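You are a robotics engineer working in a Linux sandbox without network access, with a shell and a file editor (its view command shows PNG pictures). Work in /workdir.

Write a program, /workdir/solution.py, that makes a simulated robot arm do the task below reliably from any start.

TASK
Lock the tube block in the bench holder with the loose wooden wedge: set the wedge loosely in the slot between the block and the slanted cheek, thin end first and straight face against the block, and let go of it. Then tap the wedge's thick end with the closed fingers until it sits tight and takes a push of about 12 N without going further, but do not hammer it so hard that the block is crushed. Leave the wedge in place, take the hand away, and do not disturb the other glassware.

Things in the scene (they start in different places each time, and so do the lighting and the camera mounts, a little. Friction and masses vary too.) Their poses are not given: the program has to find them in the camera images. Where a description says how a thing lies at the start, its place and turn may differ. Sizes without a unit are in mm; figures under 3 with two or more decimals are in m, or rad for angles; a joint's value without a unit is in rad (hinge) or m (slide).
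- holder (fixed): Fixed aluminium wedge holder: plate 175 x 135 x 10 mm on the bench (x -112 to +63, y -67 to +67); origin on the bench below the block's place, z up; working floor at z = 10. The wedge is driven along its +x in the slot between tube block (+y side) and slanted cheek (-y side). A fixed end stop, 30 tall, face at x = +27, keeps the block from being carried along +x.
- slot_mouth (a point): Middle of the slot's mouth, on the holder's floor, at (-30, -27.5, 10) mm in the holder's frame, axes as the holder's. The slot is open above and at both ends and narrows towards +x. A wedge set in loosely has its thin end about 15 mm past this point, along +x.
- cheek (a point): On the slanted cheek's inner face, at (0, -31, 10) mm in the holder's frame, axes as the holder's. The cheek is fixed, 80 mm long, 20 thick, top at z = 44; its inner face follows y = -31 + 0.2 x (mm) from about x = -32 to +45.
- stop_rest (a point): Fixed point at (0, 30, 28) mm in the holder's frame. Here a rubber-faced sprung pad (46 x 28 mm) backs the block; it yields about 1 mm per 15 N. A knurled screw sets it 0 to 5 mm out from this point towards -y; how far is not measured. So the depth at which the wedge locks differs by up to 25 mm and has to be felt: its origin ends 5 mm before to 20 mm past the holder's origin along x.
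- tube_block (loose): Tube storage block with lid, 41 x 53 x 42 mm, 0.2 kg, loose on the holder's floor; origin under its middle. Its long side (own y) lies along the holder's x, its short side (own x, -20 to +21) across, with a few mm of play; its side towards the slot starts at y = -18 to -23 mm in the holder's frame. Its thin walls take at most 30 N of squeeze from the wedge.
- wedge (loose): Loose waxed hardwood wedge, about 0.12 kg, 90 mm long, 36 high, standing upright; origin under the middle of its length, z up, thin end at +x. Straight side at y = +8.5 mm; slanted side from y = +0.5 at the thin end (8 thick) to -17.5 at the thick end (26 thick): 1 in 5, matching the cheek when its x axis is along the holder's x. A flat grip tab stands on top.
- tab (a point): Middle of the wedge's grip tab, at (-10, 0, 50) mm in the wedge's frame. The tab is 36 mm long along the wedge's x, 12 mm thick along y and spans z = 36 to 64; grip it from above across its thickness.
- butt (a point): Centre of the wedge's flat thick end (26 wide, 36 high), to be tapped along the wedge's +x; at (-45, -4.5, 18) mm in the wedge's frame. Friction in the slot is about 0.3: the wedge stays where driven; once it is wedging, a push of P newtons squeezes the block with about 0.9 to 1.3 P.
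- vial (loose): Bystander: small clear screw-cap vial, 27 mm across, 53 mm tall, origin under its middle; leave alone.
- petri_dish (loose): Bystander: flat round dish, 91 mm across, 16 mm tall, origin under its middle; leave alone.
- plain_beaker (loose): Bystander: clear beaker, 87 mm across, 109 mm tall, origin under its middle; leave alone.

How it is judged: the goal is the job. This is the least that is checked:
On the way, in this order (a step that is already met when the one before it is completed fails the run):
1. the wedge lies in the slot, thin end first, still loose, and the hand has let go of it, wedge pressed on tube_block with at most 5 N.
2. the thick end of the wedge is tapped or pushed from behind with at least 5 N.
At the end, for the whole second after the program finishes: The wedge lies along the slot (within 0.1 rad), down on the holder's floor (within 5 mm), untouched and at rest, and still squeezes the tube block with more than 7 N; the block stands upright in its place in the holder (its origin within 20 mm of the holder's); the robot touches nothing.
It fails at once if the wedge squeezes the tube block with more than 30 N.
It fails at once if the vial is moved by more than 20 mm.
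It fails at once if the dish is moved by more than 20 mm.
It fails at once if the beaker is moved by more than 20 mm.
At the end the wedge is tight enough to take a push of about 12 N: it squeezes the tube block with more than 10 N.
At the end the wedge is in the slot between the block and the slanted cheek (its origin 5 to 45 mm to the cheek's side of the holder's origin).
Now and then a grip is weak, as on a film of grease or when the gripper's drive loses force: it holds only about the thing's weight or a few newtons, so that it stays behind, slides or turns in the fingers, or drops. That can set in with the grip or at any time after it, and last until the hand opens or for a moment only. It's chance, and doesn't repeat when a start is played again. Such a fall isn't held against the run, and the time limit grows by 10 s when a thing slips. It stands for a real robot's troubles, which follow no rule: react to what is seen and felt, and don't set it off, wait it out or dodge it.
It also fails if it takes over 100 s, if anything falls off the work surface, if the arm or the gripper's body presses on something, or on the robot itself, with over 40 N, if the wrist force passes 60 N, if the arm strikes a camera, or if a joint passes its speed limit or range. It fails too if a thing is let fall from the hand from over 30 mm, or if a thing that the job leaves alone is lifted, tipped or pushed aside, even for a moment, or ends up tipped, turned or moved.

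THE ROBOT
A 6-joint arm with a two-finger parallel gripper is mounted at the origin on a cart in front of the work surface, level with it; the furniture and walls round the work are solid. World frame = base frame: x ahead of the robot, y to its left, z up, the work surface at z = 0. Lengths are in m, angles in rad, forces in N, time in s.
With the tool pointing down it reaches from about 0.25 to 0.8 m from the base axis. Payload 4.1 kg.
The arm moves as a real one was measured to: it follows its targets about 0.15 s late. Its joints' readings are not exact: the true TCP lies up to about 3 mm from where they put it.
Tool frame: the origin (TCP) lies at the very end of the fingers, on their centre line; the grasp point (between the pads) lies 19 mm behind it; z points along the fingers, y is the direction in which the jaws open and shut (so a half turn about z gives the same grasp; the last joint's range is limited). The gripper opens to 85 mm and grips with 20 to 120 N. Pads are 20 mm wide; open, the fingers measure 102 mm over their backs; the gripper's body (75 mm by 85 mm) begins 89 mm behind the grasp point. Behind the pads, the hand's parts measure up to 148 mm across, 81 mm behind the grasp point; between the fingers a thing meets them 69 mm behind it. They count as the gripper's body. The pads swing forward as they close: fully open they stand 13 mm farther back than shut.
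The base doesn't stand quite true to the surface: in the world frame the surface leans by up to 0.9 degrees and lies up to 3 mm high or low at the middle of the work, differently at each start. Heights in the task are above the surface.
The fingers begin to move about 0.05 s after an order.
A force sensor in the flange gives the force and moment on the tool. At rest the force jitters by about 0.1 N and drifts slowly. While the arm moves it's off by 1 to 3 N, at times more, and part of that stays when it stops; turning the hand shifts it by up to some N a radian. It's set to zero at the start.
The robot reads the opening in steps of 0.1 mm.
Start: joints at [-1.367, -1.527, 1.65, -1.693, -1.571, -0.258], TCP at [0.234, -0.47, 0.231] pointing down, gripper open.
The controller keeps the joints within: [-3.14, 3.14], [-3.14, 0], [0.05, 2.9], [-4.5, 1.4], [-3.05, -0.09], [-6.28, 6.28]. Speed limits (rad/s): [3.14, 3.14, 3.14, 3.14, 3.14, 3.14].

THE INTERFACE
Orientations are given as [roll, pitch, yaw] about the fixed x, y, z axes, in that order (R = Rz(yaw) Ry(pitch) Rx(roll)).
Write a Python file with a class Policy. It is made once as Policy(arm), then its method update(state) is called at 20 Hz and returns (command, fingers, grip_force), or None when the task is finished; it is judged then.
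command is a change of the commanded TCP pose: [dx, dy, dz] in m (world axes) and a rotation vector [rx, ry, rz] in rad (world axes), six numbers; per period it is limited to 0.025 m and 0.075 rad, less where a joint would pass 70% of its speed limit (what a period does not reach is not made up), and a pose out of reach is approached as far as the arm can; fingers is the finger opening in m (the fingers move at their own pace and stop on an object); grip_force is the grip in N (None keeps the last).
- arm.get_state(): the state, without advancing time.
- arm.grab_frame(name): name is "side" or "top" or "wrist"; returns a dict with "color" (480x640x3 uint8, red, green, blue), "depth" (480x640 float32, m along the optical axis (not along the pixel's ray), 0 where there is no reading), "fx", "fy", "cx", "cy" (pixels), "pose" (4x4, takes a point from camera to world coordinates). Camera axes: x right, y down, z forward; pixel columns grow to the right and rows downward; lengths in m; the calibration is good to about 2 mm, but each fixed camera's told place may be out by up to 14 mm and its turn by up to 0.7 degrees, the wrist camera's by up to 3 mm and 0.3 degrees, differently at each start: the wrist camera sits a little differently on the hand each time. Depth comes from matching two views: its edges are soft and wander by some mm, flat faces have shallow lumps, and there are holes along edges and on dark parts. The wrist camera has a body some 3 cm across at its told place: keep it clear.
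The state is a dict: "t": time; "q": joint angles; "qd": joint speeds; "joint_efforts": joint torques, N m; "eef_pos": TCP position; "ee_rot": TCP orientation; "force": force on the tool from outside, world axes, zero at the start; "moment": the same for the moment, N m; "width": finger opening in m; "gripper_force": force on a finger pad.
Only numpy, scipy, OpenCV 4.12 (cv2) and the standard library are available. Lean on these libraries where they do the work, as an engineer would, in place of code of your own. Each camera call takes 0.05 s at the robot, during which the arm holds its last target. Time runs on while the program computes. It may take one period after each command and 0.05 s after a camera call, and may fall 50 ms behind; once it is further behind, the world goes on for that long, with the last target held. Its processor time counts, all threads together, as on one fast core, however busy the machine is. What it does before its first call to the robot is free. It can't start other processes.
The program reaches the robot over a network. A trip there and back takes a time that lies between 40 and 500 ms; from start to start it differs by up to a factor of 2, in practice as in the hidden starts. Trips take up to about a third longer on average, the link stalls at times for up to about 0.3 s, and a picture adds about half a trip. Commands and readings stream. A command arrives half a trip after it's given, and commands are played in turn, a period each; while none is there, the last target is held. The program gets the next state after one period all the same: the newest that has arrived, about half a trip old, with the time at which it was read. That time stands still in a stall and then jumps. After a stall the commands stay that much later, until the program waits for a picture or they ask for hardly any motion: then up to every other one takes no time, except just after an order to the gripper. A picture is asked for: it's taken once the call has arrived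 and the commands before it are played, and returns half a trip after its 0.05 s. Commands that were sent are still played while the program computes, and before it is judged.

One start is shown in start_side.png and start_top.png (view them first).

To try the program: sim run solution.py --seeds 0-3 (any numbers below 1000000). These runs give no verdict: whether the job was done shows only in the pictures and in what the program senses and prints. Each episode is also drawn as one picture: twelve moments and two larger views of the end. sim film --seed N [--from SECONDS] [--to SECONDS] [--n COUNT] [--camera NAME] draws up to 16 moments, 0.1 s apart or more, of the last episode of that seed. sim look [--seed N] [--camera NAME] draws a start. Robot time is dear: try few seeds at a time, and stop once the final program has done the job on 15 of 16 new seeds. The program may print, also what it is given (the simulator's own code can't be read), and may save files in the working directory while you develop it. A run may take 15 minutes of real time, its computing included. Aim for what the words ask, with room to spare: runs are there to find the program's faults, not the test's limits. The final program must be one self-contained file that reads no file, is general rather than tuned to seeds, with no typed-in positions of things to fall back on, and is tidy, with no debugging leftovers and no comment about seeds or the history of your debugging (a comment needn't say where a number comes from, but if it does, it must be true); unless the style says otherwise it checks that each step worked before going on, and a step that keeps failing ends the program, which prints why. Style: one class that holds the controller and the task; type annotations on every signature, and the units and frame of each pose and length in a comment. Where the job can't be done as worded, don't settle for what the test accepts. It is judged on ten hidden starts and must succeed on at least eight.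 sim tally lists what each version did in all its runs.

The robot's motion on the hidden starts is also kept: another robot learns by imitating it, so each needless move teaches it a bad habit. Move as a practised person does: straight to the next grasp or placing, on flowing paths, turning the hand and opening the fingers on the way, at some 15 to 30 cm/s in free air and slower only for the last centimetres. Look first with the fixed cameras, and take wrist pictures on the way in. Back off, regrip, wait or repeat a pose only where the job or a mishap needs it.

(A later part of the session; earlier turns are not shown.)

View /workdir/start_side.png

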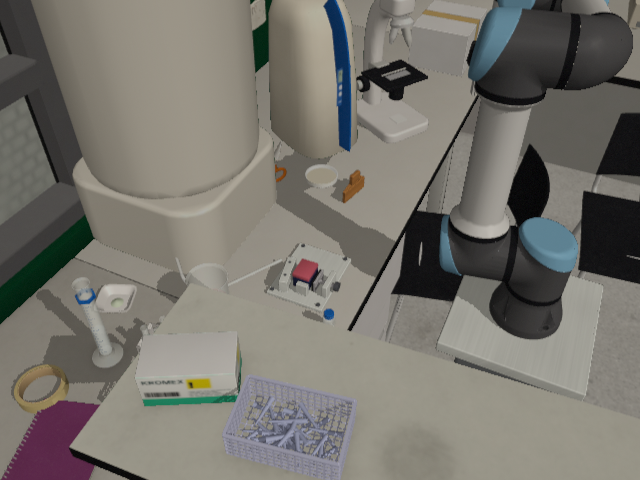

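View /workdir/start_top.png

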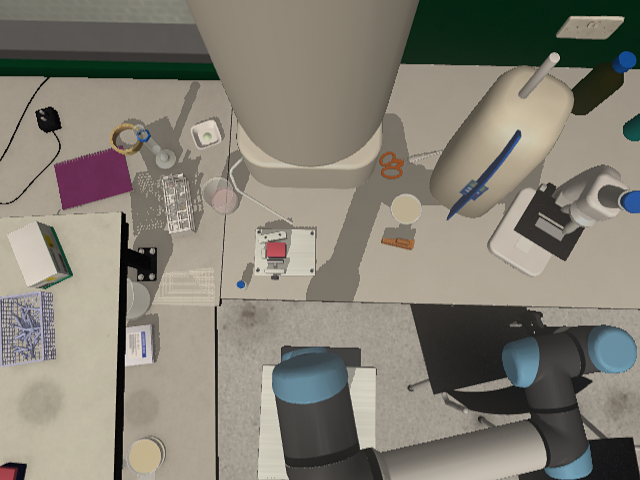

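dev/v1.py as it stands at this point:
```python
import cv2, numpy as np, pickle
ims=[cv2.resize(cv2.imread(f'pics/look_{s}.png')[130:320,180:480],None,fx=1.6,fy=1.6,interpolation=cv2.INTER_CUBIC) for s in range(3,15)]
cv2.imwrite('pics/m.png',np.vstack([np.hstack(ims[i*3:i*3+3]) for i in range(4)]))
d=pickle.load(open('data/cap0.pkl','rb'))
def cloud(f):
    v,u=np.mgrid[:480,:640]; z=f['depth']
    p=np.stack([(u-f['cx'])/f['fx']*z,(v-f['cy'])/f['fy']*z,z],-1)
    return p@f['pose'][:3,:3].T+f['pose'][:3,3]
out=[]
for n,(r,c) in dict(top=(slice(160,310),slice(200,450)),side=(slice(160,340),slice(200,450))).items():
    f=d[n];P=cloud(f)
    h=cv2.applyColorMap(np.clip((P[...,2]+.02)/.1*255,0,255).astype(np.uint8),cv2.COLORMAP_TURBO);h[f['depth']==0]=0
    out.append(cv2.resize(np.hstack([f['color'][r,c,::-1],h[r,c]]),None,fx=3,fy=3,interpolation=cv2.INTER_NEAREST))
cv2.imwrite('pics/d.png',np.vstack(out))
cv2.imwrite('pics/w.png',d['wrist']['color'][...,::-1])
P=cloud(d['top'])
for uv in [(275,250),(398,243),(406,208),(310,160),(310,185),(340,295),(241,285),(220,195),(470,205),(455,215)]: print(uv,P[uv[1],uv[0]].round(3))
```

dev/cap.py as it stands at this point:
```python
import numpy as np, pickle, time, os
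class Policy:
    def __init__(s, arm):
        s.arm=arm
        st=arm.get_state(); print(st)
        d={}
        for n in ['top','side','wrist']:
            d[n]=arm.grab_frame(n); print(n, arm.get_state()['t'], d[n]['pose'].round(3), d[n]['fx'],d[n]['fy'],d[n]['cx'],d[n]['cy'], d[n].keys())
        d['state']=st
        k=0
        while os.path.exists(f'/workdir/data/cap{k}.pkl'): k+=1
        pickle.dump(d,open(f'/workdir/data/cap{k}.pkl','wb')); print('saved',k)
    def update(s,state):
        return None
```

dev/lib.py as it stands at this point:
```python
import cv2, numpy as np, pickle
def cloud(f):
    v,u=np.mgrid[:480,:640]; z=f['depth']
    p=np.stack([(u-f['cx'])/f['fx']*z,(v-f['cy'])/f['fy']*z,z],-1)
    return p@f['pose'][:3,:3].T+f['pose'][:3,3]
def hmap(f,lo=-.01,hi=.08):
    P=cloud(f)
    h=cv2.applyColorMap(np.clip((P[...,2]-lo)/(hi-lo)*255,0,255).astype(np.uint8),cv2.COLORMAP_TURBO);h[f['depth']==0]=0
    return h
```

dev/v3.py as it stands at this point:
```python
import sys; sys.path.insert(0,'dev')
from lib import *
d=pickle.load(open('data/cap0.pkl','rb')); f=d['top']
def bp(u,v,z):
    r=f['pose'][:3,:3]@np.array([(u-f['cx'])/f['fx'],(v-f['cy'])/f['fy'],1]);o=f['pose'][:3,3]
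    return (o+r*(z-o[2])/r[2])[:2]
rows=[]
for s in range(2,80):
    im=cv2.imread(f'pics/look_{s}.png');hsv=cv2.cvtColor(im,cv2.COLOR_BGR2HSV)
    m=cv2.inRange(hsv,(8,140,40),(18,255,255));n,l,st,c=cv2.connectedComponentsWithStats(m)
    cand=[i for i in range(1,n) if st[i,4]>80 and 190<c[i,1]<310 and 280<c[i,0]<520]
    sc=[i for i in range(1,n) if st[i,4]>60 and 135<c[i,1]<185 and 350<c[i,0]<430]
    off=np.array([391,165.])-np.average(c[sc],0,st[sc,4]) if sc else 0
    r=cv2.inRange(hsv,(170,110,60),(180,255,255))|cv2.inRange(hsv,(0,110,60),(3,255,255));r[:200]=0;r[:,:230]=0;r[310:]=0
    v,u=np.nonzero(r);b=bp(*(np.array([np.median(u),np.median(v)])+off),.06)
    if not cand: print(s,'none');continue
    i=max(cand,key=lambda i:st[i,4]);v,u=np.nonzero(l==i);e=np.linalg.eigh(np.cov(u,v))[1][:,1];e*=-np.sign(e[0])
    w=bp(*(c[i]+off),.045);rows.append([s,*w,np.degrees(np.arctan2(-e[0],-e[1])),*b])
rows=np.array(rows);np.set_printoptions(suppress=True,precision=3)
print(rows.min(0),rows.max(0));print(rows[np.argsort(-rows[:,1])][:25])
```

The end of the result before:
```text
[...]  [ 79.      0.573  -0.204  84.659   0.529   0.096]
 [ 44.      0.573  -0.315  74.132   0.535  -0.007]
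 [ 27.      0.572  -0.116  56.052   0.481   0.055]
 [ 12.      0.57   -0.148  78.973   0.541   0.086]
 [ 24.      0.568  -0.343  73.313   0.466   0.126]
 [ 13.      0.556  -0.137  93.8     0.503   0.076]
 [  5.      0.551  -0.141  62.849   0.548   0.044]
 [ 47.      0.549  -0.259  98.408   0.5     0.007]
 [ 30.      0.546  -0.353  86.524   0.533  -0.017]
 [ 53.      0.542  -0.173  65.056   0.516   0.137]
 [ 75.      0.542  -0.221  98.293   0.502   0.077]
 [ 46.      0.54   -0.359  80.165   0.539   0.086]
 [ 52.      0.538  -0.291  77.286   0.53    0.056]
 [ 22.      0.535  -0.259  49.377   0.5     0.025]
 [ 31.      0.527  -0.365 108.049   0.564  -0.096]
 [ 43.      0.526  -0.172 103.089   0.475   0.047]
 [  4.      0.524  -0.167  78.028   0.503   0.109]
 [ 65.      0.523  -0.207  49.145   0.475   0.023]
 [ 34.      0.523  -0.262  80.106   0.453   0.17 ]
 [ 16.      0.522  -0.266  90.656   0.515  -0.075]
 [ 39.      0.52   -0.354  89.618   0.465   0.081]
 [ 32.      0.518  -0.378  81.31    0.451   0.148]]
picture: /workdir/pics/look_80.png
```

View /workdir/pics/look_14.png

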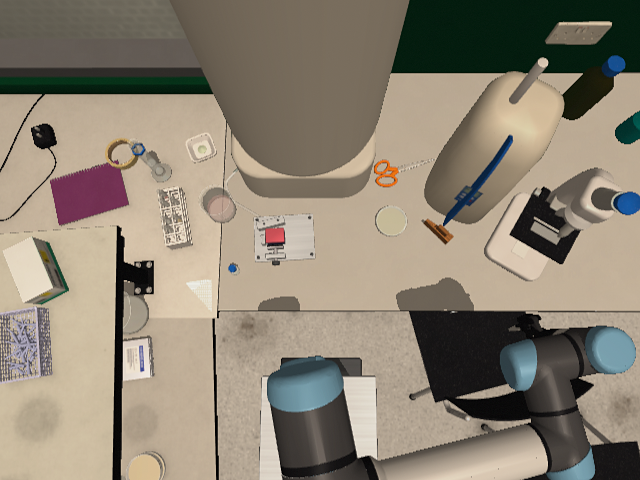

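```bash
cd /workdir; cat > dev/v1.py <<'E'
import cv2, numpy as np
ims=[cv2.resize(cv2.imread(f'pics/look_{s}.png')[130:320,200:500],None,fx=1.6,fy=1.6,interpolation=cv2.INTER_CUBIC) for s in [6,15,20,25,41,42,54,63,66,70,71,23,24,44,31]]
cv2.imwrite('pics/m.png',np.vstack([np.hstack(ims[i*3:i*3+3]) for i in range(5)]))
cv2.imwrite('pics/d.png',cv2.resize(cv2.imread('pics/look_80.png')[0:260,220:480],None,fx=3.5,fy=3.5,interpolation=cv2.INTER_CUBIC))
for s in [6,15,20,25,41,42,54,63,66,70,71,23,24,44,31]:
    hsv=cv2.cvtColor(cv2.imread(f'pics/look_{s}.png'),cv2.COLOR_BGR2HSV)[195:310,280:480]
    m=cv2.inRange(hsv,(5,110,40),(20,255,255))>0;print(s,m.sum(),np.percentile(hsv[m],[10,50,90],axis=0).T.tolist())
E
python3 dev/v1.py; sim run dev/cap.py --seeds 14 | tail -3
```

View /workdir/pics/m.png

View /workdir/pics/d.png

```text
6 171 [[13.0, 13.0, 14.0], [123.0, 147.0, 157.0], [97.0, 148.0, 168.0]]
15 180 [[12.0, 13.0, 14.0], [131.9, 154.0, 162.0], [122.0, 171.0, 198.0]]
20 107 [[12.0, 12.0, 13.0], [116.0, 136.0, 143.4], [114.6, 141.0, 151.0]]
25 189 [[13.0, 13.0, 13.0], [121.8, 152.0, 161.0], [96.6, 145.0, 168.0]]
41 162 [[11.0, 11.0, 12.0], [114.2, 136.0, 158.9], [83.5, 149.0, 160.9]]
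42 173 [[12.0, 13.0, 13.0], [117.0, 149.0, 156.0], [89.4, 145.0, 160.8]]
54 154 [[12.0, 12.0, 13.0], [118.0, 148.0, 156.0], [114.3, 170.0, 184.70000000000002]]
63 229 [[12.0, 12.0, 13.0], [113.0, 143.0, 167.0], [71.0, 126.0, 169.0]]
66 161 [[12.0, 12.0, 13.0], [116.0, 139.0, 151.0], [132.0, 171.0, 189.0]]
70 236 [[13.0, 13.0, 14.0], [119.0, 136.0, 148.0], [92.0, 114.0, 148.0]]
71 119 [[13.0, 13.0, 13.0], [115.8, 125.0, 132.0], [148.6, 166.0, 175.2]]
23 275 [[13.0, 14.0, 14.0], [161.4, 188.0, 196.0], [72.0, 103.0, 146.0]]
24 240 [[13.0, 14.0, 15.0], [155.9, 181.0, 199.1], [42.0, 134.0, 181.0]]
44 262 [[13.0, 14.0, 14.0], [163.0, 184.0, 191.0], [53.0, 102.0, 147.0]]
31 197 [[13.0, 13.0, 14.0], [141.6, 180.0, 189.0], [51.0, 141.0, 173.4]]
     [ 0.     0.     0.     1.   ]] 512.630327615758 512.630327615758 314.20756228646525 239.46399646503755 dict_keys(['color', 'depth', 'fx', 'fy', 'cx', 'cy', 'pose'])
    saved 1
1 run
```

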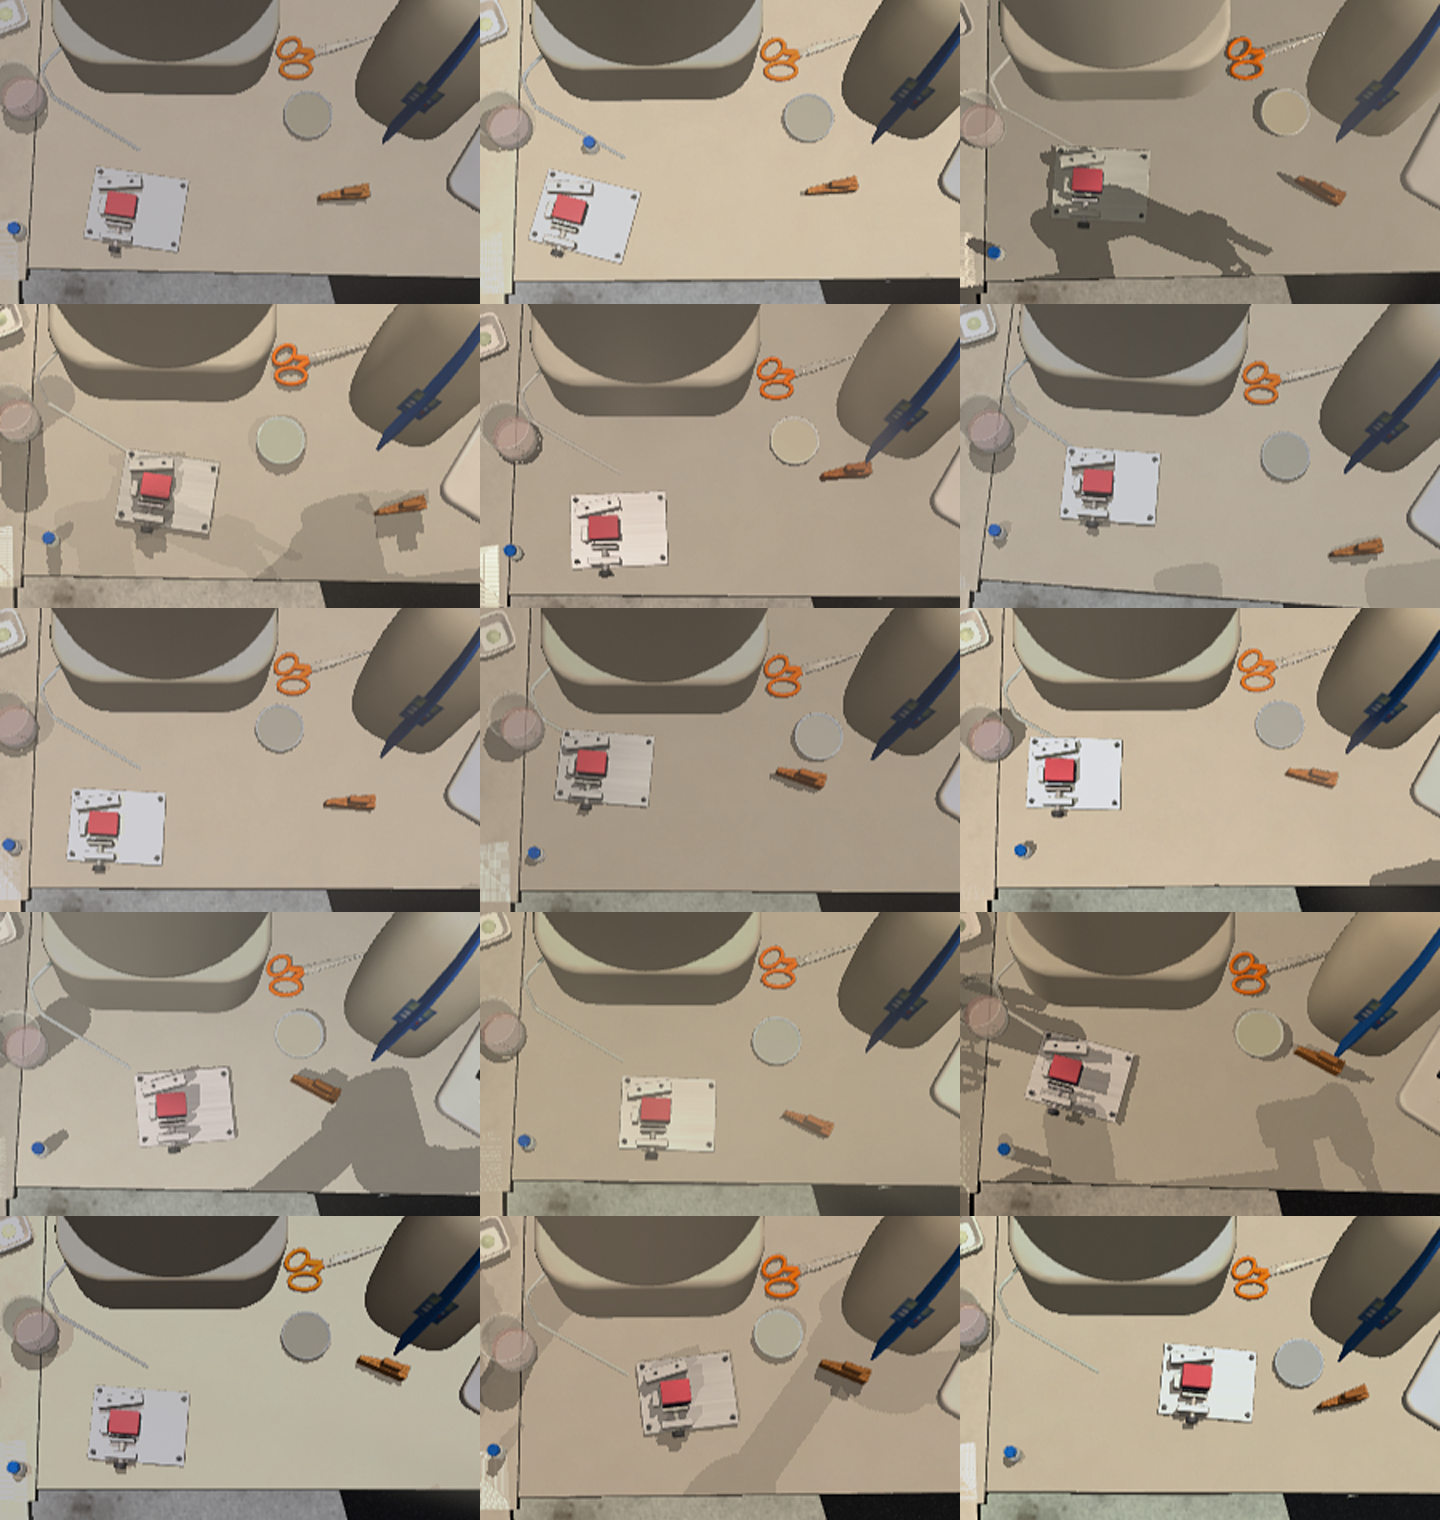

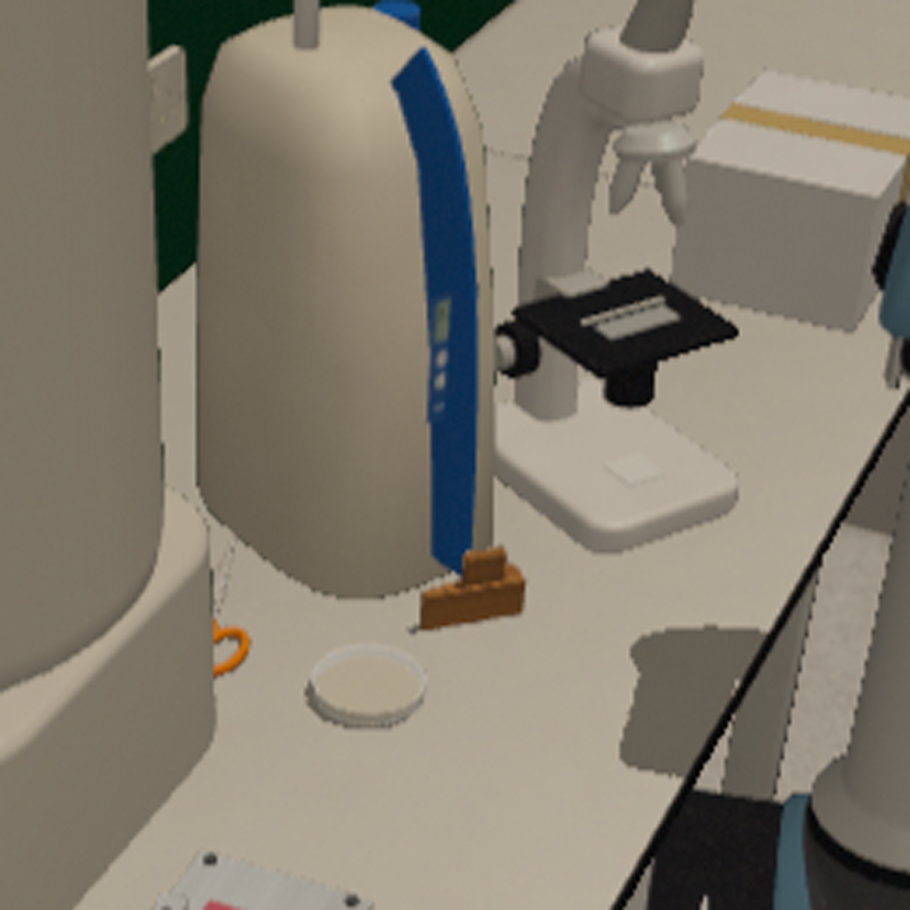

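```bash
cd /workdir; cat > dev/v4.py <<'E'
import sys; sys.path.insert(0,'dev')
from lib import *
tiles=[]
for k in (1,0):
  d=pickle.load(open(f'data/cap{k}.pkl','rb'))
  for n in ['top','side']:
    f=d[n];P=cloud(f);hsv=cv2.cvtColor(f['color'],cv2.COLOR_RGB2HSV)
    m=(cv2.inRange(hsv,(8,140,30),(18,255,255))>0)&(P[...,0]<.65)&(P[...,0]>.35)&(P[...,1]<0)&(P[...,1]>-.45)&(P[...,2]<.09)&(f['depth']>0)
    W=P[m];c=W.mean(0)
    if n=='top': e=np.linalg.eigh(np.cov(W[:,:2].T))[1][:,1];e*=np.sign(e[1])
    print(n,c,np.degrees(np.arctan2(e[1],e[0])),len(W))
    Q=P[f['depth']>0]-[c[0],c[1],0];x=Q[:,:2]@e;y=Q[:,:2]@[-e[1],e[0]];z=Q[:,2]
    im=np.zeros((600,600,3),np.uint8)
    k2=(abs(x)<.15)&(abs(y)<.15)&(z<.45)&(z>.025 if n=='top' else z>0.01)
    o=np.argsort(-z[k2]) 
    col=cv2.applyColorMap((z[k2]/.45*255).astype(np.uint8)[:,None],cv2.COLORMAP_TURBO)[:,0]
    for i in o: cv2.circle(im,(int(300+x[k2][i]*2000),int(300-y[k2][i]*2000)),2,col[i].tolist(),-1)
    for i in range(0,600,100): cv2.line(im,(i,0),(i,600),(90,90,90));cv2.line(im,(0,i),(600,i),(90,90,90))
    tiles.append(im)
cv2.imwrite('pics/d.png',np.vstack([np.hstack(tiles[:2]),np.hstack(tiles[2:])]))
E
python3 dev/v4.py
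```

View /workdir/pics/d.png

```text
top [ 0.55625192 -0.33117613  0.03551322] 48.25058236054207 277
side [ 0.57497504 -0.34590403  0.02485648] 48.25058236054207 394
top [ 0.59553281 -0.11575142  0.04342635] 46.22373209062378 228
side [ 0.590039   -0.10718416  0.0032862 ] 46.22373209062378 460
```

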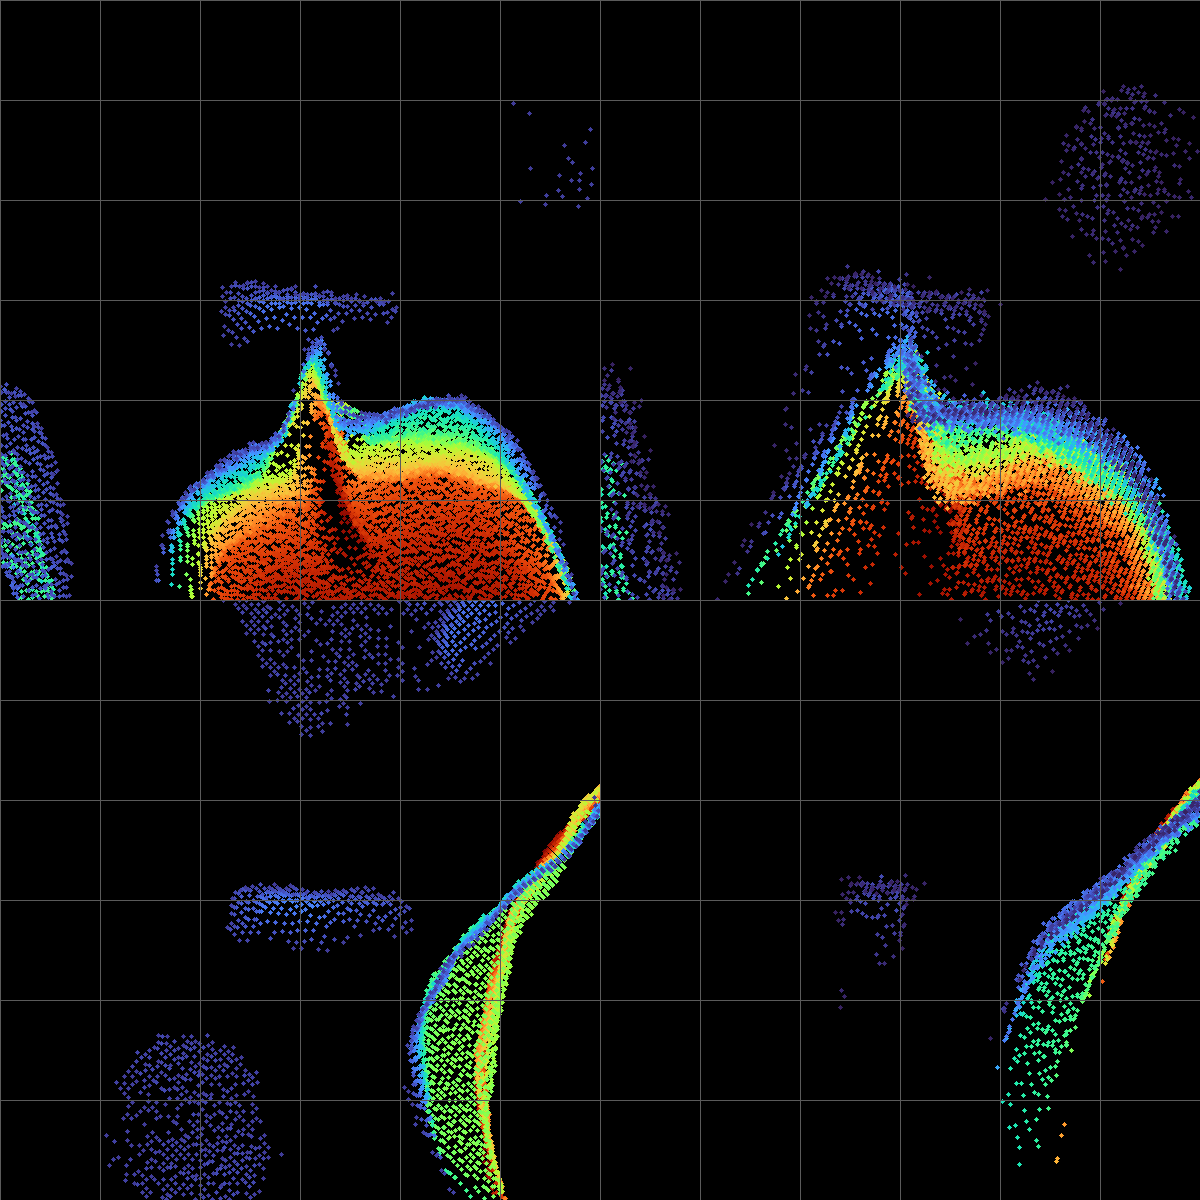

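```bash
cd /workdir; cat > dev/probe.py <<'E'
import numpy as np, pickle, cv2, os
from scipy.spatial.transform import Rotation as R
def cloud(f):
    v,u=np.mgrid[:480,:640]; z=f['depth']
    p=np.stack([(u-f['cx'])/f['fx']*z,(v-f['cy'])/f['fy']*z,z],-1)
    return p@f['pose'][:3,:3].T+f['pose'][:3,3]
def rot(p): return R.from_euler('ZYX',[p[3],-p[4],np.pi])
class Policy:
    def __init__(s,arm):
        s.arm=arm;s.g=s.run();s.log=[];s.fr=[];s.w=.045
    def update(s,st):
        s.st=st
        if not s.log: s.p=np.r_[st['eef_pos'],st['ee_rot'][2],0]
        s.log.append((dict(st),s.p.copy()))
        try: p=next(s.g)
        except StopIteration:
            k=0
            while os.path.exists(f'/workdir/data/probe{k}.pkl'): k+=1
            pickle.dump((s.log,s.fr),open(f'/workdir/data/probe{k}.pkl','wb'));return None
        c=np.r_[p[:3]-s.p[:3],(rot(p)*rot(s.p).inv()).as_rotvec()];s.p=p
        return c,s.w,40
    def mv(s,p,T):
        a=s.p.copy();n=int(T*20)
        for i in range(1,n+1):
            u=i/n;yield a+(np.array(p)-a)*(3*u*u-2*u**3)
    def hold(s,T):
        for i in range(int(T*20)): yield s.p
    def pic(s,n='wrist'):
        f=s.arm.grab_frame(n);s.fr.append((f,s.arm.get_state(),s.p.copy()));return f
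    def run(s):
        f=s.pic('top');P=cloud(f);hsv=cv2.cvtColor(f['color'],cv2.COLOR_RGB2HSV)
        ok=(P[...,0]<.65)&(P[...,0]>.35)&(P[...,1]<.25)&(P[...,1]>-.45)&(P[...,2]<.09)&(f['depth']>0)
        W=P[ok&(cv2.inRange(hsv,(8,115,30),(16,255,255))>0)];c=np.median(W,0);e=np.linalg.eigh(np.cov(W[:,:2].T))[1][:,1];e*=np.sign(e[1]);yaw=np.arctan2(e[1],e[0])
        b=np.median(P[ok&(hsv[...,1]>110)&((hsv[...,0]>170)|(hsv[...,0]<3))],0);print(c,yaw,b)
        yield from s.mv([c[0]-.02*e[0],c[1]-.02*e[1],.115,yaw,.26],2.6)
        s.pic();yield from s.hold(.4);s.pic()
        s.w=.012
        yield from s.mv([b[0]+.03,b[1]-.1,.08,1.5,.26],1.8)
        s.pic();s.w=0;yield from s.hold(.7);s.pic()
E
sim run dev/probe.py --seeds 20; cat > dev/v5.py <<'E'
import sys; sys.path.insert(0,'dev')
from lib import *
log,fr=pickle.load(open(f'data/probe{sys.argv[1]}.pkl','rb'))
np.set_printoptions(suppress=True,precision=4,linewidth=200)
for st,p in log[::2]: print(f"{st['t']:.2f}",p[:4],((st['eef_pos']-p[:3])*1000).round(1),st['force'].round(1),round(st['width'],4),round(st['gripper_force'],1))
for f,st,p in fr: print(st['t'],f['pose'][:3,3],st['eef_pos'])
cv2.imwrite('pics/d.png',np.vstack([np.hstack([f['color'][...,::-1],hmap(f)]) for f,_,_ in (fr[1],fr[3],fr[4])]))
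E
python3 dev/v5.py 0
```

View /workdir/pics/d.png

```text
seed 20: ran (8.82 s)
  peaks (forces smoothed over 0.04 s; joint_speed as a share of its limit): {'wrist_N': 0.73, 'joint_speed': 0.35}
  printed:
    [ 0.47147444 -0.35673403  0.05372703] 1.099724670189987 [0.49944129 0.08665316 0.05686416]
seed 20 drawn, picture: /workdir/pics/film_3_20.png
1 run
0.00 [ 0.2339 -0.47    0.2312 -1.109 ] [0. 0. 0.] [0. 0. 0.] 0.0854 0.0
0.38 [ 0.2349 -0.4696  0.2307 -1.0994] [-1.  -0.4  0.5] [-0.3  0.1  0.2] 0.0854 0.0
0.48 [ 0.2378 -0.4684  0.2292 -1.0718] [-3.8 -1.6  2. ] [-0.1 -0.2 -0.2] 0.0854 0.0
0.58 [ 0.2423 -0.4665  0.2269 -1.0276] [-8.4 -3.5  4.3] [ 0.  -0.   0.2] 0.084 0.0
0.68 [ 0.2485 -0.4639  0.2238 -0.9682] [-14.2  -6.    7.2] [-0.1 -0.4 -0.1] 0.0696 0.0
0.78 [ 0.256  -0.4608  0.2199 -0.8954] [-20.2  -8.5  10.3] [-0.6 -0.4 -0.2] 0.0545 0.0
0.88 [ 0.2648 -0.4571  0.2155 -0.8104] [-25.9 -10.8  13.1] [-1.5 -0.4  0.9] 0.0451 0.0
0.98 [ 0.2747 -0.453   0.2104 -0.7149] [-31.  -13.   15.8] [-0.8  0.2  1.2] 0.0451 0.0
1.08 [ 0.2855 -0.4485  0.2049 -0.6103] [-35.5 -14.9  18.1] [-0.5 -0.1  0.6] 0.0451 0.0
1.18 [ 0.2971 -0.4436  0.199  -0.4983] [-39.4 -16.6  20. ] [-1.2  0.5  0.6] 0.0451 0.0
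1.28 [ 0.3093 -0.4385  0.1928 -0.3801] [-42.7 -18.   21.7] [-2.5  0.   0.1] 0.0451 0.0
1.38 [ 0.322  -0.4332  0.1864 -0.2575] [-45.4 -19.1  23.1] [-2.1 -1.3 -0.1] 0.0451 0.0
1.48 [ 0.335  -0.4278  0.1798 -0.1318] [-47.5 -20.   24.2] [-2.4 -0.9  0.4] 0.0451 0.0
1.58 [ 0.3482 -0.4223  0.1731 -0.0046] [-49.1 -20.7  25. ] [-3.6 -2.6 -0.2] 0.0451 0.0
1.68 [ 0.3613 -0.4168  0.1664  0.1225] [-50.  -21.   25.4] [-4.2 -2.  -0.5] 0.0451 0.0
1.78 [ 0.3743 -0.4114  0.1598  0.2482] [-50.3 -21.2  25.5] [-3.9 -1.2  0. ] 0.0451 0.0
1.88 [ 0.387  -0.4061  0.1533  0.3709] [-50.  -21.1  25.5] [-3.9 -2.  -0. ] 0.0451 0.0
1.98 [ 0.3992 -0.4009  0.1471  0.489 ] [-49.1 -20.7  25. ] [-4.1 -3.6  0.9] 0.0451 0.0
2.08 [ 0.4108 -0.3961  0.1412  0.6011] [-47.7 -20.   24.3] [-3.4 -4.3 -0.3] 0.0451 0.0
2.18 [ 0.4216 -0.3916  0.1357  0.7056] [-45.6 -19.1  23.2] [-4.9 -5.6  0.2] 0.0451 0.0
2.28 [ 0.4315 -0.3875  0.1307  0.8011] [-42.9 -18.   21.8] [-4.2 -6.4 -0.1] 0.0451 0.0
2.38 [ 0.4403 -0.3838  0.1262  0.8861] [-39.6 -16.7  20.2] [-4.8 -5.6  0.2] 0.0451 0.0
2.48 [ 0.4478 -0.3806  0.1224  0.959 ] [-35.7 -15.   18.2] [-3.9 -6.6 -0.7] 0.0451 0.0
2.58 [ 0.454  -0.3781  0.1193  1.0183] [-31.2 -13.2  15.9] [-4.2 -7.5 -0.5] 0.0451 0.0
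2.68 [ 0.4585 -0.3762  0.117   1.0625] [-26.1 -11.   13.3] [-3.8 -8.  -0.5] 0.0451 0.0
2.78 [ 0.4614 -0.375   0.1155  1.0902] [-20.4  -8.6  10.4] [-3.3 -8.1 -1.1] 0.0451 0.0
2.88 [ 0.4624 -0.3746  0.115   1.0997] [-14.1  -6.    7.2] [-2.8 -7.9 -0.7] 0.0451 0.0
3.39 [ 0.4624 -0.3746  0.115   1.0997] [-0.1 -0.   0. ] [-2.4 -9.1 -0.8] 0.0451 0.0
3.49 [ 0.4624 -0.3746  0.115   1.0997] [-0. -0.  0.] [-2.3 -9.1 -0.8] 0.0451 0.0
3.59 [ 0.4624 -0.3746  0.115   1.0997] [ 0. -0.  0.] [-2.7 -9.4 -0.9] 0.0451 0.0
3.69 [ 0.4624 -0.3746  0.115   1.0997] [-0. -0.  0.] [-2.8 -9.2 -0.7] 0.0451 0.0
4.20 [ 0.463  -0.3713  0.1147  1.1033] [-0.6 -3.2  0.3] [-2.6 -9.4 -0.8] 0.0451 0.0
4.30 [ 0.4647 -0.3622  0.1138  1.1135] [ -2.3 -12.4   1.2] [-2.5 -9.3 -0.8] 0.0451 0.0
4.40 [ 0.4674 -0.3478  0.1124  1.1294] [ -5.  -26.7   2.6] [-2.3 -9.5 -0.8] 0.0436 0.0
4.50 [ 0.4709 -0.329   0.1106  1.1502] [ -8.3 -44.5   4.3] [-2.5 -9.9 -0.9] 0.0291 0.0
4.60 [ 0.475  -0.3064  0.1084  1.1752] [-11.6 -62.2   6. ] [ -2.  -10.   -1.5] 0.0141 0.0
4.70 [ 0.4798 -0.2809  0.1059  1.2035] [-14.4 -77.7   7.5] [ -2.  -10.2  -0.8] 0.0121 0.0
4.80 [ 0.4849 -0.2532  0.1032  1.2342] [-16.7 -90.6   8.8] [-1.6 -9.4 -0.5] 0.0121 0.0
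4.90 [ 0.4904 -0.2239  0.1004  1.2666] [ -18.5 -100.7    9.8] [-2.6 -9.9 -1.4] 0.0121 0.0
5.00 [ 0.4959 -0.194   0.0975  1.2999] [ -19.7 -107.9   10.5] [ -2.5 -10.   -0.9] 0.0121 0.0
5.10 [ 0.5015 -0.164   0.0946  1.3331] [ -20.4 -112.3   10.9] [-1.6 -9.7 -1.3] 0.0121 0.0
5.20 [ 0.5069 -0.1347  0.0918  1.3655] [ -20.6 -113.8   11.1] [ -2.6 -10.   -0.8] 0.0121 0.0
5.30 [ 0.5121 -0.107   0.0891  1.3962] [ -20.2 -112.4   10.9] [ -1.3 -11.    0.2] 0.0121 0.0
5.40 [ 0.5168 -0.0815  0.0866  1.4245] [ -19.4 -108.2   10.5] [ -1.8 -11.   -1.5] 0.0121 0.0
5.50 [ 0.521  -0.0589  0.0844  1.4495] [ -18.1 -101.1    9.8] [ -1.6 -10.   -1. ] 0.0121 0.0
5.60 [ 0.5245 -0.0401  0.0826  1.4703] [-16.3 -91.1   8.9] [ -2.2 -10.2  -0.8] 0.0121 0.0
5.70 [ 0.5271 -0.0257  0.0812  1.4863] [-14.  -78.3   7.6] [ -2.6 -10.   -0.8] 0.0121 0.0
5.80 [ 0.5288 -0.0166  0.0803  1.4964] [-11.1 -62.6   6.1] [-0.9 -9.6 -1.2] 0.0121 0.0
5.90 [ 0.5294 -0.0133  0.08    1.5   ] [ -7.8 -44.    4.3] [ -1.2 -10.1  -0.7] 0.0121 0.0
6.41 [ 0.5294 -0.0133  0.08    1.5   ] [-0.1 -0.3  0. ] [ -0.4 -10.2  -1.1] 0.0121 0.0
6.51 [ 0.5294 -0.0133  0.08    1.5   ] [-0.  -0.1  0. ] [ -0.6 -10.7  -1. ] 0.0121 0.0
6.61 [ 0.5294 -0.0133  0.08    1.5   ] [-0. -0.  0.] [ -0.6 -10.7  -0.9] 0.0106 0.0
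6.71 [ 0.5294 -0.0133  0.08    1.5   ] [-0.  0.  0.] [ -0.6 -10.5  -0.8] 0.0001 0.0
6.81 [ 0.5294 -0.0133  0.08    1.5   ] [-0. -0.  0.] [ -0.5 -10.4  -1.1] 0.0 0.0
6.91 [ 0.5294 -0.0133  0.08    1.5   ] [0. 0. 0.] [ -0.4 -10.8  -1.1] 0.0 0.0
7.01 [ 0.5294 -0.0133  0.08    1.5   ] [-0.  0. -0.] [ -0.6 -10.6  -1. ] 0.0 0.0
0.2833 [0.2708 0.0124 1.3786] [ 0.2339 -0.47    0.2312]
3.2917 [ 0.4664 -0.3562  0.3165] [ 0.4621 -0.3747  0.1151]
4.1 [ 0.4682 -0.3554  0.3152] [ 0.4624 -0.3745  0.115 ]
6.3083 [ 0.526  -0.0019  0.281 ] [ 0.5292 -0.0144  0.0801]
7.4083 [0.5273 0.0065 0.2802] [ 0.5294 -0.0133  0.08  ]
```

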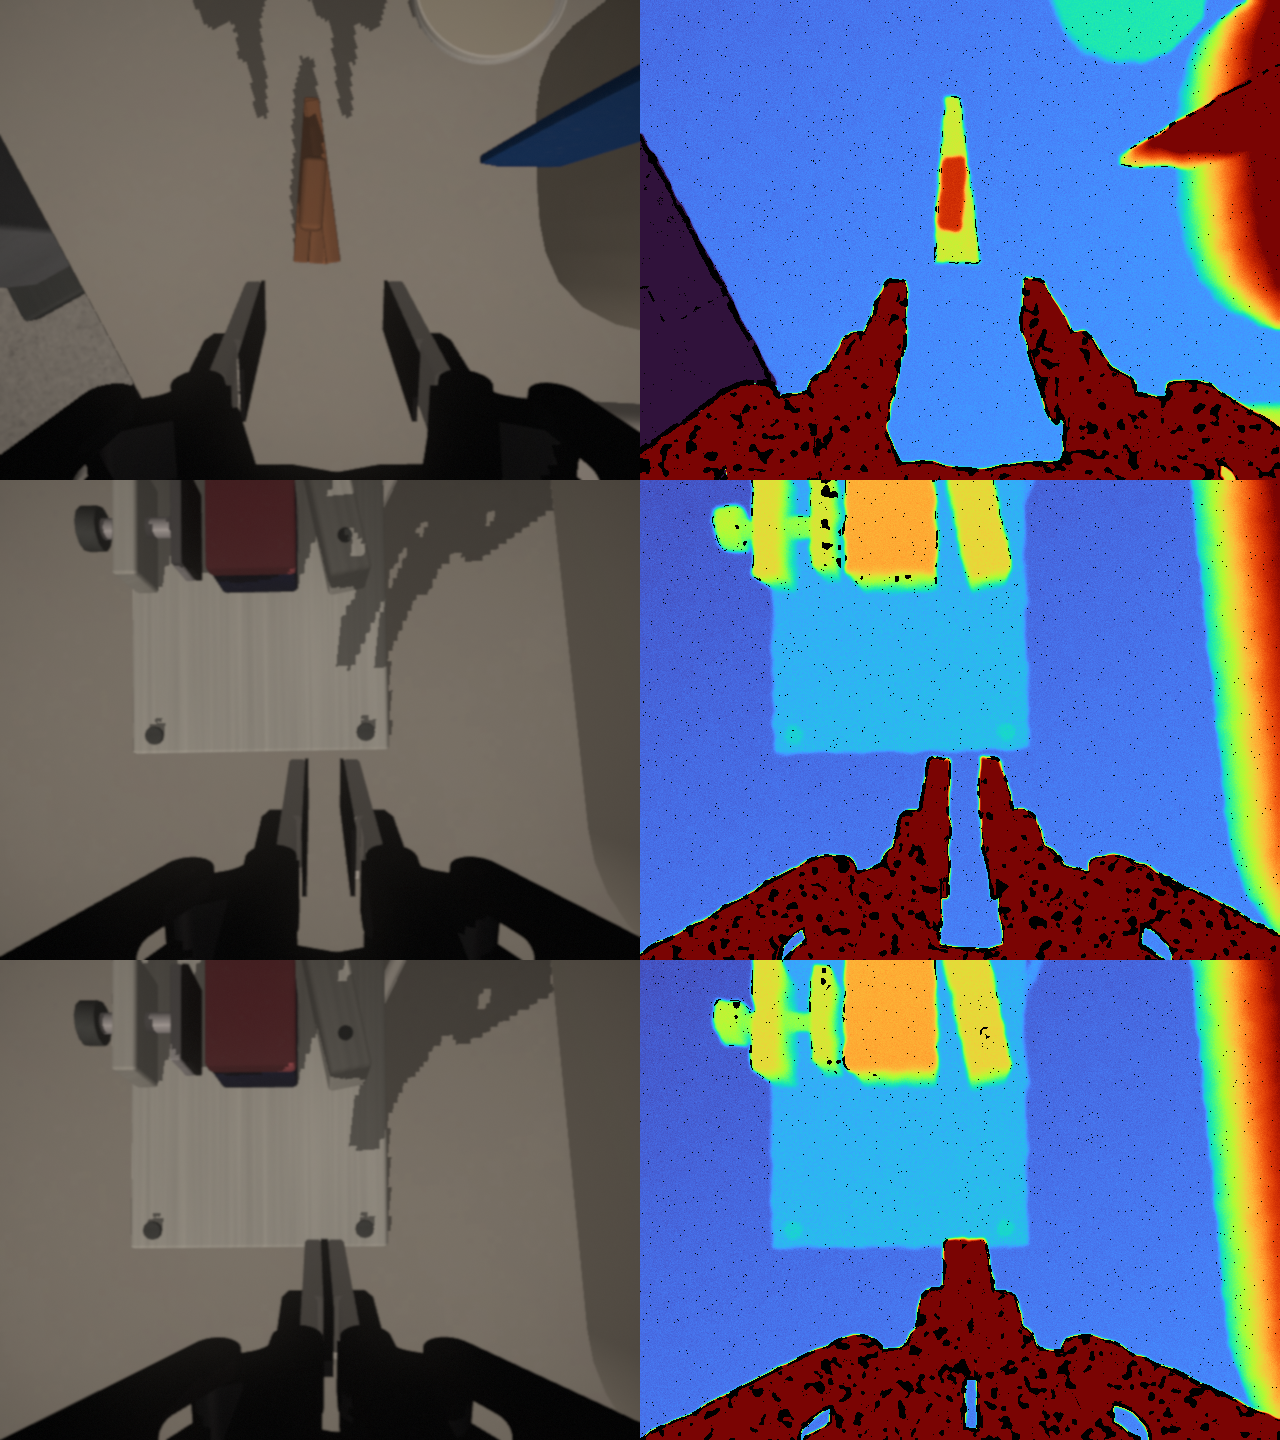

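```bash
cd /workdir; cat >> dev/v3.py <<'E'
o=rows[np.argsort(-rows[:,4])];print(o[:14]);print(np.sort(rows[:,4]))
ims=[cv2.putText(cv2.resize(cv2.imread(f'pics/look_{int(s)}.png')[150:290,210:430],None,fx=2.2,fy=2.2,interpolation=cv2.INTER_CUBIC),str(int(s)),(5,25),0,1,(0,0,255),2) for s in o[:9,0]]
cv2.imwrite('pics/m.png',np.vstack([np.hstack(ims[i*3:i*3+3]) for i in range(3)]))
E
python3 dev/v3.py | tail -22
cat > dev/v6.py <<'E'
import sys; sys.path.insert(0,'dev')
from lib import *
log,fr=pickle.load(open('data/probe0.pkl','rb'))
t=[]
for f,(r,c) in ((fr[2][0],(slice(80,280),slice(240,400))),(fr[4][0],(slice(0,200),slice(250,410)))):
    col=np.clip(f['color'][r,c,::-1]*1.8,0,255).astype(np.uint8);h=hmap(f)[r,c]
    t.append(cv2.resize(np.hstack([col,h]),None,fx=3,fy=3,interpolation=cv2.INTER_NEAREST))
cv2.imwrite('pics/d.png',np.vstack(t))
np.set_printoptions(linewidth=200,suppress=True,precision=1)
f=fr[2][0];P=cloud(f)
for row in (130,200,250): print(P[row,285:345,2]*1000);print(cv2.cvtColor(f['color'],cv2.COLOR_RGB2HSV)[row,285:345,1])
f=fr[4][0];P=cloud(f);print(P[60,285:385,2]*1000);print(P[200,120:145,2]*1000, P[200,380:400,2]*1000)
E
python3 dev/v6.py
```

View /workdir/pics/m.png

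View /workdir/pics/d.png

```text
 [ 39.      0.52   -0.354  89.618   0.465   0.081]
 [ 32.      0.518  -0.378  81.31    0.451   0.148]]
[[ 28.      0.45   -0.144  98.966   0.589   0.179]
 [ 36.      0.438  -0.331  65.155   0.585   0.126]
 [ 73.      0.507  -0.139  52.575   0.582   0.076]
 [ 68.      0.434  -0.397  92.125   0.581   0.144]
 [ 55.      0.385  -0.329  85.536   0.58    0.022]
 [ 58.      0.416  -0.342  56.257   0.576   0.09 ]
 [ 77.      0.478  -0.341  84.885   0.575  -0.033]
 [ 69.      0.447  -0.309  91.145   0.574   0.041]
 [ 23.      0.587  -0.329  68.162   0.569   0.133]
 [ 56.      0.484  -0.244  85.404   0.569   0.07 ]
 [ 50.      0.445  -0.229  70.676   0.569  -0.022]
 [ 78.      0.503  -0.275  62.851   0.566   0.131]
 [ 62.      0.505  -0.372  50.041   0.565   0.131]
 [ 31.      0.527  -0.365 108.049   0.564  -0.096]]
[0.451 0.453 0.464 0.465 0.466 0.473 0.475 0.475 0.476 0.477 0.479 0.481
 0.481 0.481 0.487 0.492 0.493 0.498 0.498 0.5   0.5   0.5   0.5   0.502
 0.502 0.503 0.503 0.506 0.511 0.511 0.514 0.515 0.515 0.516 0.518 0.519
 0.522 0.524 0.525 0.526 0.529 0.53  0.533 0.535 0.537 0.538 0.539 0.541
 0.545 0.548 0.556 0.56  0.563 0.564 0.565 0.566 0.569 0.569 0.569 0.574
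 0.575 0.576 0.58  0.581 0.582 0.585 0.589]
[  5.4   4.3   5.2   3.7   3.9   3.9   4.9   2.5   4.9   3.8   4.7   4.9   4.3   5.2   6.2   5.3   7.   10.  315.2  25.6  33.9  38.3  39.6  40.4  40.2  40.6  41.4  40.5  40.   40.2  40.2  40.6  39.7
  41.   39.3  37.7  32.4  25.6  17.1  11.4   6.7   4.8   4.8   4.6   5.    4.4   4.8   5.1   4.9   3.8   3.6   3.9   4.3   3.5   4.2   4.9   4.6   5.    4.8   4.8]
[ 42  42  40  42  42  41  42  44  43  43  43  46  43  43  43  46  47  57  78 114 123 130 127 125 125 132 127 132 130 130 125 130 132 125 129 137 137 120  78  51  44  44  42  42  42  44  42  42  42
  40  42  42  42  42  42  44  42  42  42  44]
[  4.9   4.5   4.5   4.7   3.8   5.4   6.3   7.5 315.2  17.3 315.2  36.5  46.2  57.2  62.7  66.   68.6  70.4  69.8  69.3  69.3  68.4  70.7  69.8  69.8  70.2  69.7  70.4  69.3  69.8  69.1  70.3  69.7
  69.7  68.3  66.6  64.3  58.7  51.9  47.5  43.7  42.8  41.5  40.   37.9  32.2 315.2  16.9  10.2   5.9   5.3   5.1   5.3   6.7   5.7   5.3   4.5   4.7   7.2   4.7]
[ 43  43  43  43  44  44  45  45  43  45  47  72 105 124 133 139 136 140 138 141 140 142 140 142 142 142 141 142 142 142 144 141 143 141 138 140 142 138 139 142 141 141 140 141 131 103  63  46  44
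  43  43  43  43  43  43  43  43  43  43  43]
[  5.9   4.8   6.    5.6   4.9   9.7  14.5  21.8  30.6  38.2  39.9  42.5  42.4  41.6  43.1  40.5  42.1  41.5  41.6  40.2  40.   40.9  40.3  40.8  40.   40.1  40.2  40.   40.4  41.1  41.4  39.6  40.7
  39.6  41.1  42.   42.3  41.2  41.9  41.8  43.3  42.2  40.5  41.7  42.5  42.9  41.8  40.8  40.7  38.5  31.2 315.2  15.3  10.3   7.4   6.4   5.2   5.7   5.3   4.3]
[ 41  41  43  41  41  45  57  94 130 140 141 141 141 140 138 140 137 140 141 140 139 139 137 140 140 142 140 140 141 142 138 140 142 142 141 140 141 142 141 140 141 140 141 141 141 139 140 143 141
 135 113  75  51  45  43  45  43  45  45  43]
[52.3 52.5 52.8 52.5 51.3 52.8 52.5 51.8 50.3 48.  42.2 34.7 27.8 20.2 14.9 12.5 11.3 10.8 11.  10.8  9.9 10.5 10.9 11.3 11.3 10.9 10.6 11.9 14.1 18.1 23.5 29.4 34.  39.2 43.3 44.6 43.7 45.3 45.6
 43.7 45.1 44.9 44.8 45.1 45.2 43.8 45.1 46.2 45.2 45.2 45.2 45.1 44.8 45.1 45.  44.7 46.4 45.5 45.4 44.4 45.6 44.5 44.4 44.  44.  44.8 45.8 45.1 46.8 45.3 46.5 44.8 45.1 45.2 44.5 42.4 36.2 27.5
 22.5 15.6 11.4 10.7 10.9 11.5 11.  11.6 10.6 12.3 11.8 12.2 11.7 11.2 11.2 12.1 10.9 11.4 10.6  9.6  7.1  4. ]
[ 0.9  0.4 -0.1  1.2  0.1  0.6 -0.   0.7  0.7  2.5  2.5  3.6  8.6  9.4 11.  11.5 10.6 12.9 10.9 11.2 10.5 11.7 12.  11.2 11.3] [13.4 12.7 12.9 11.2 11.9  8.7  7.3  4.5  2.   4.   2.8  1.9  3.2  2.1  1.4  1.7  0.7  2.   1.5  2.7]
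```

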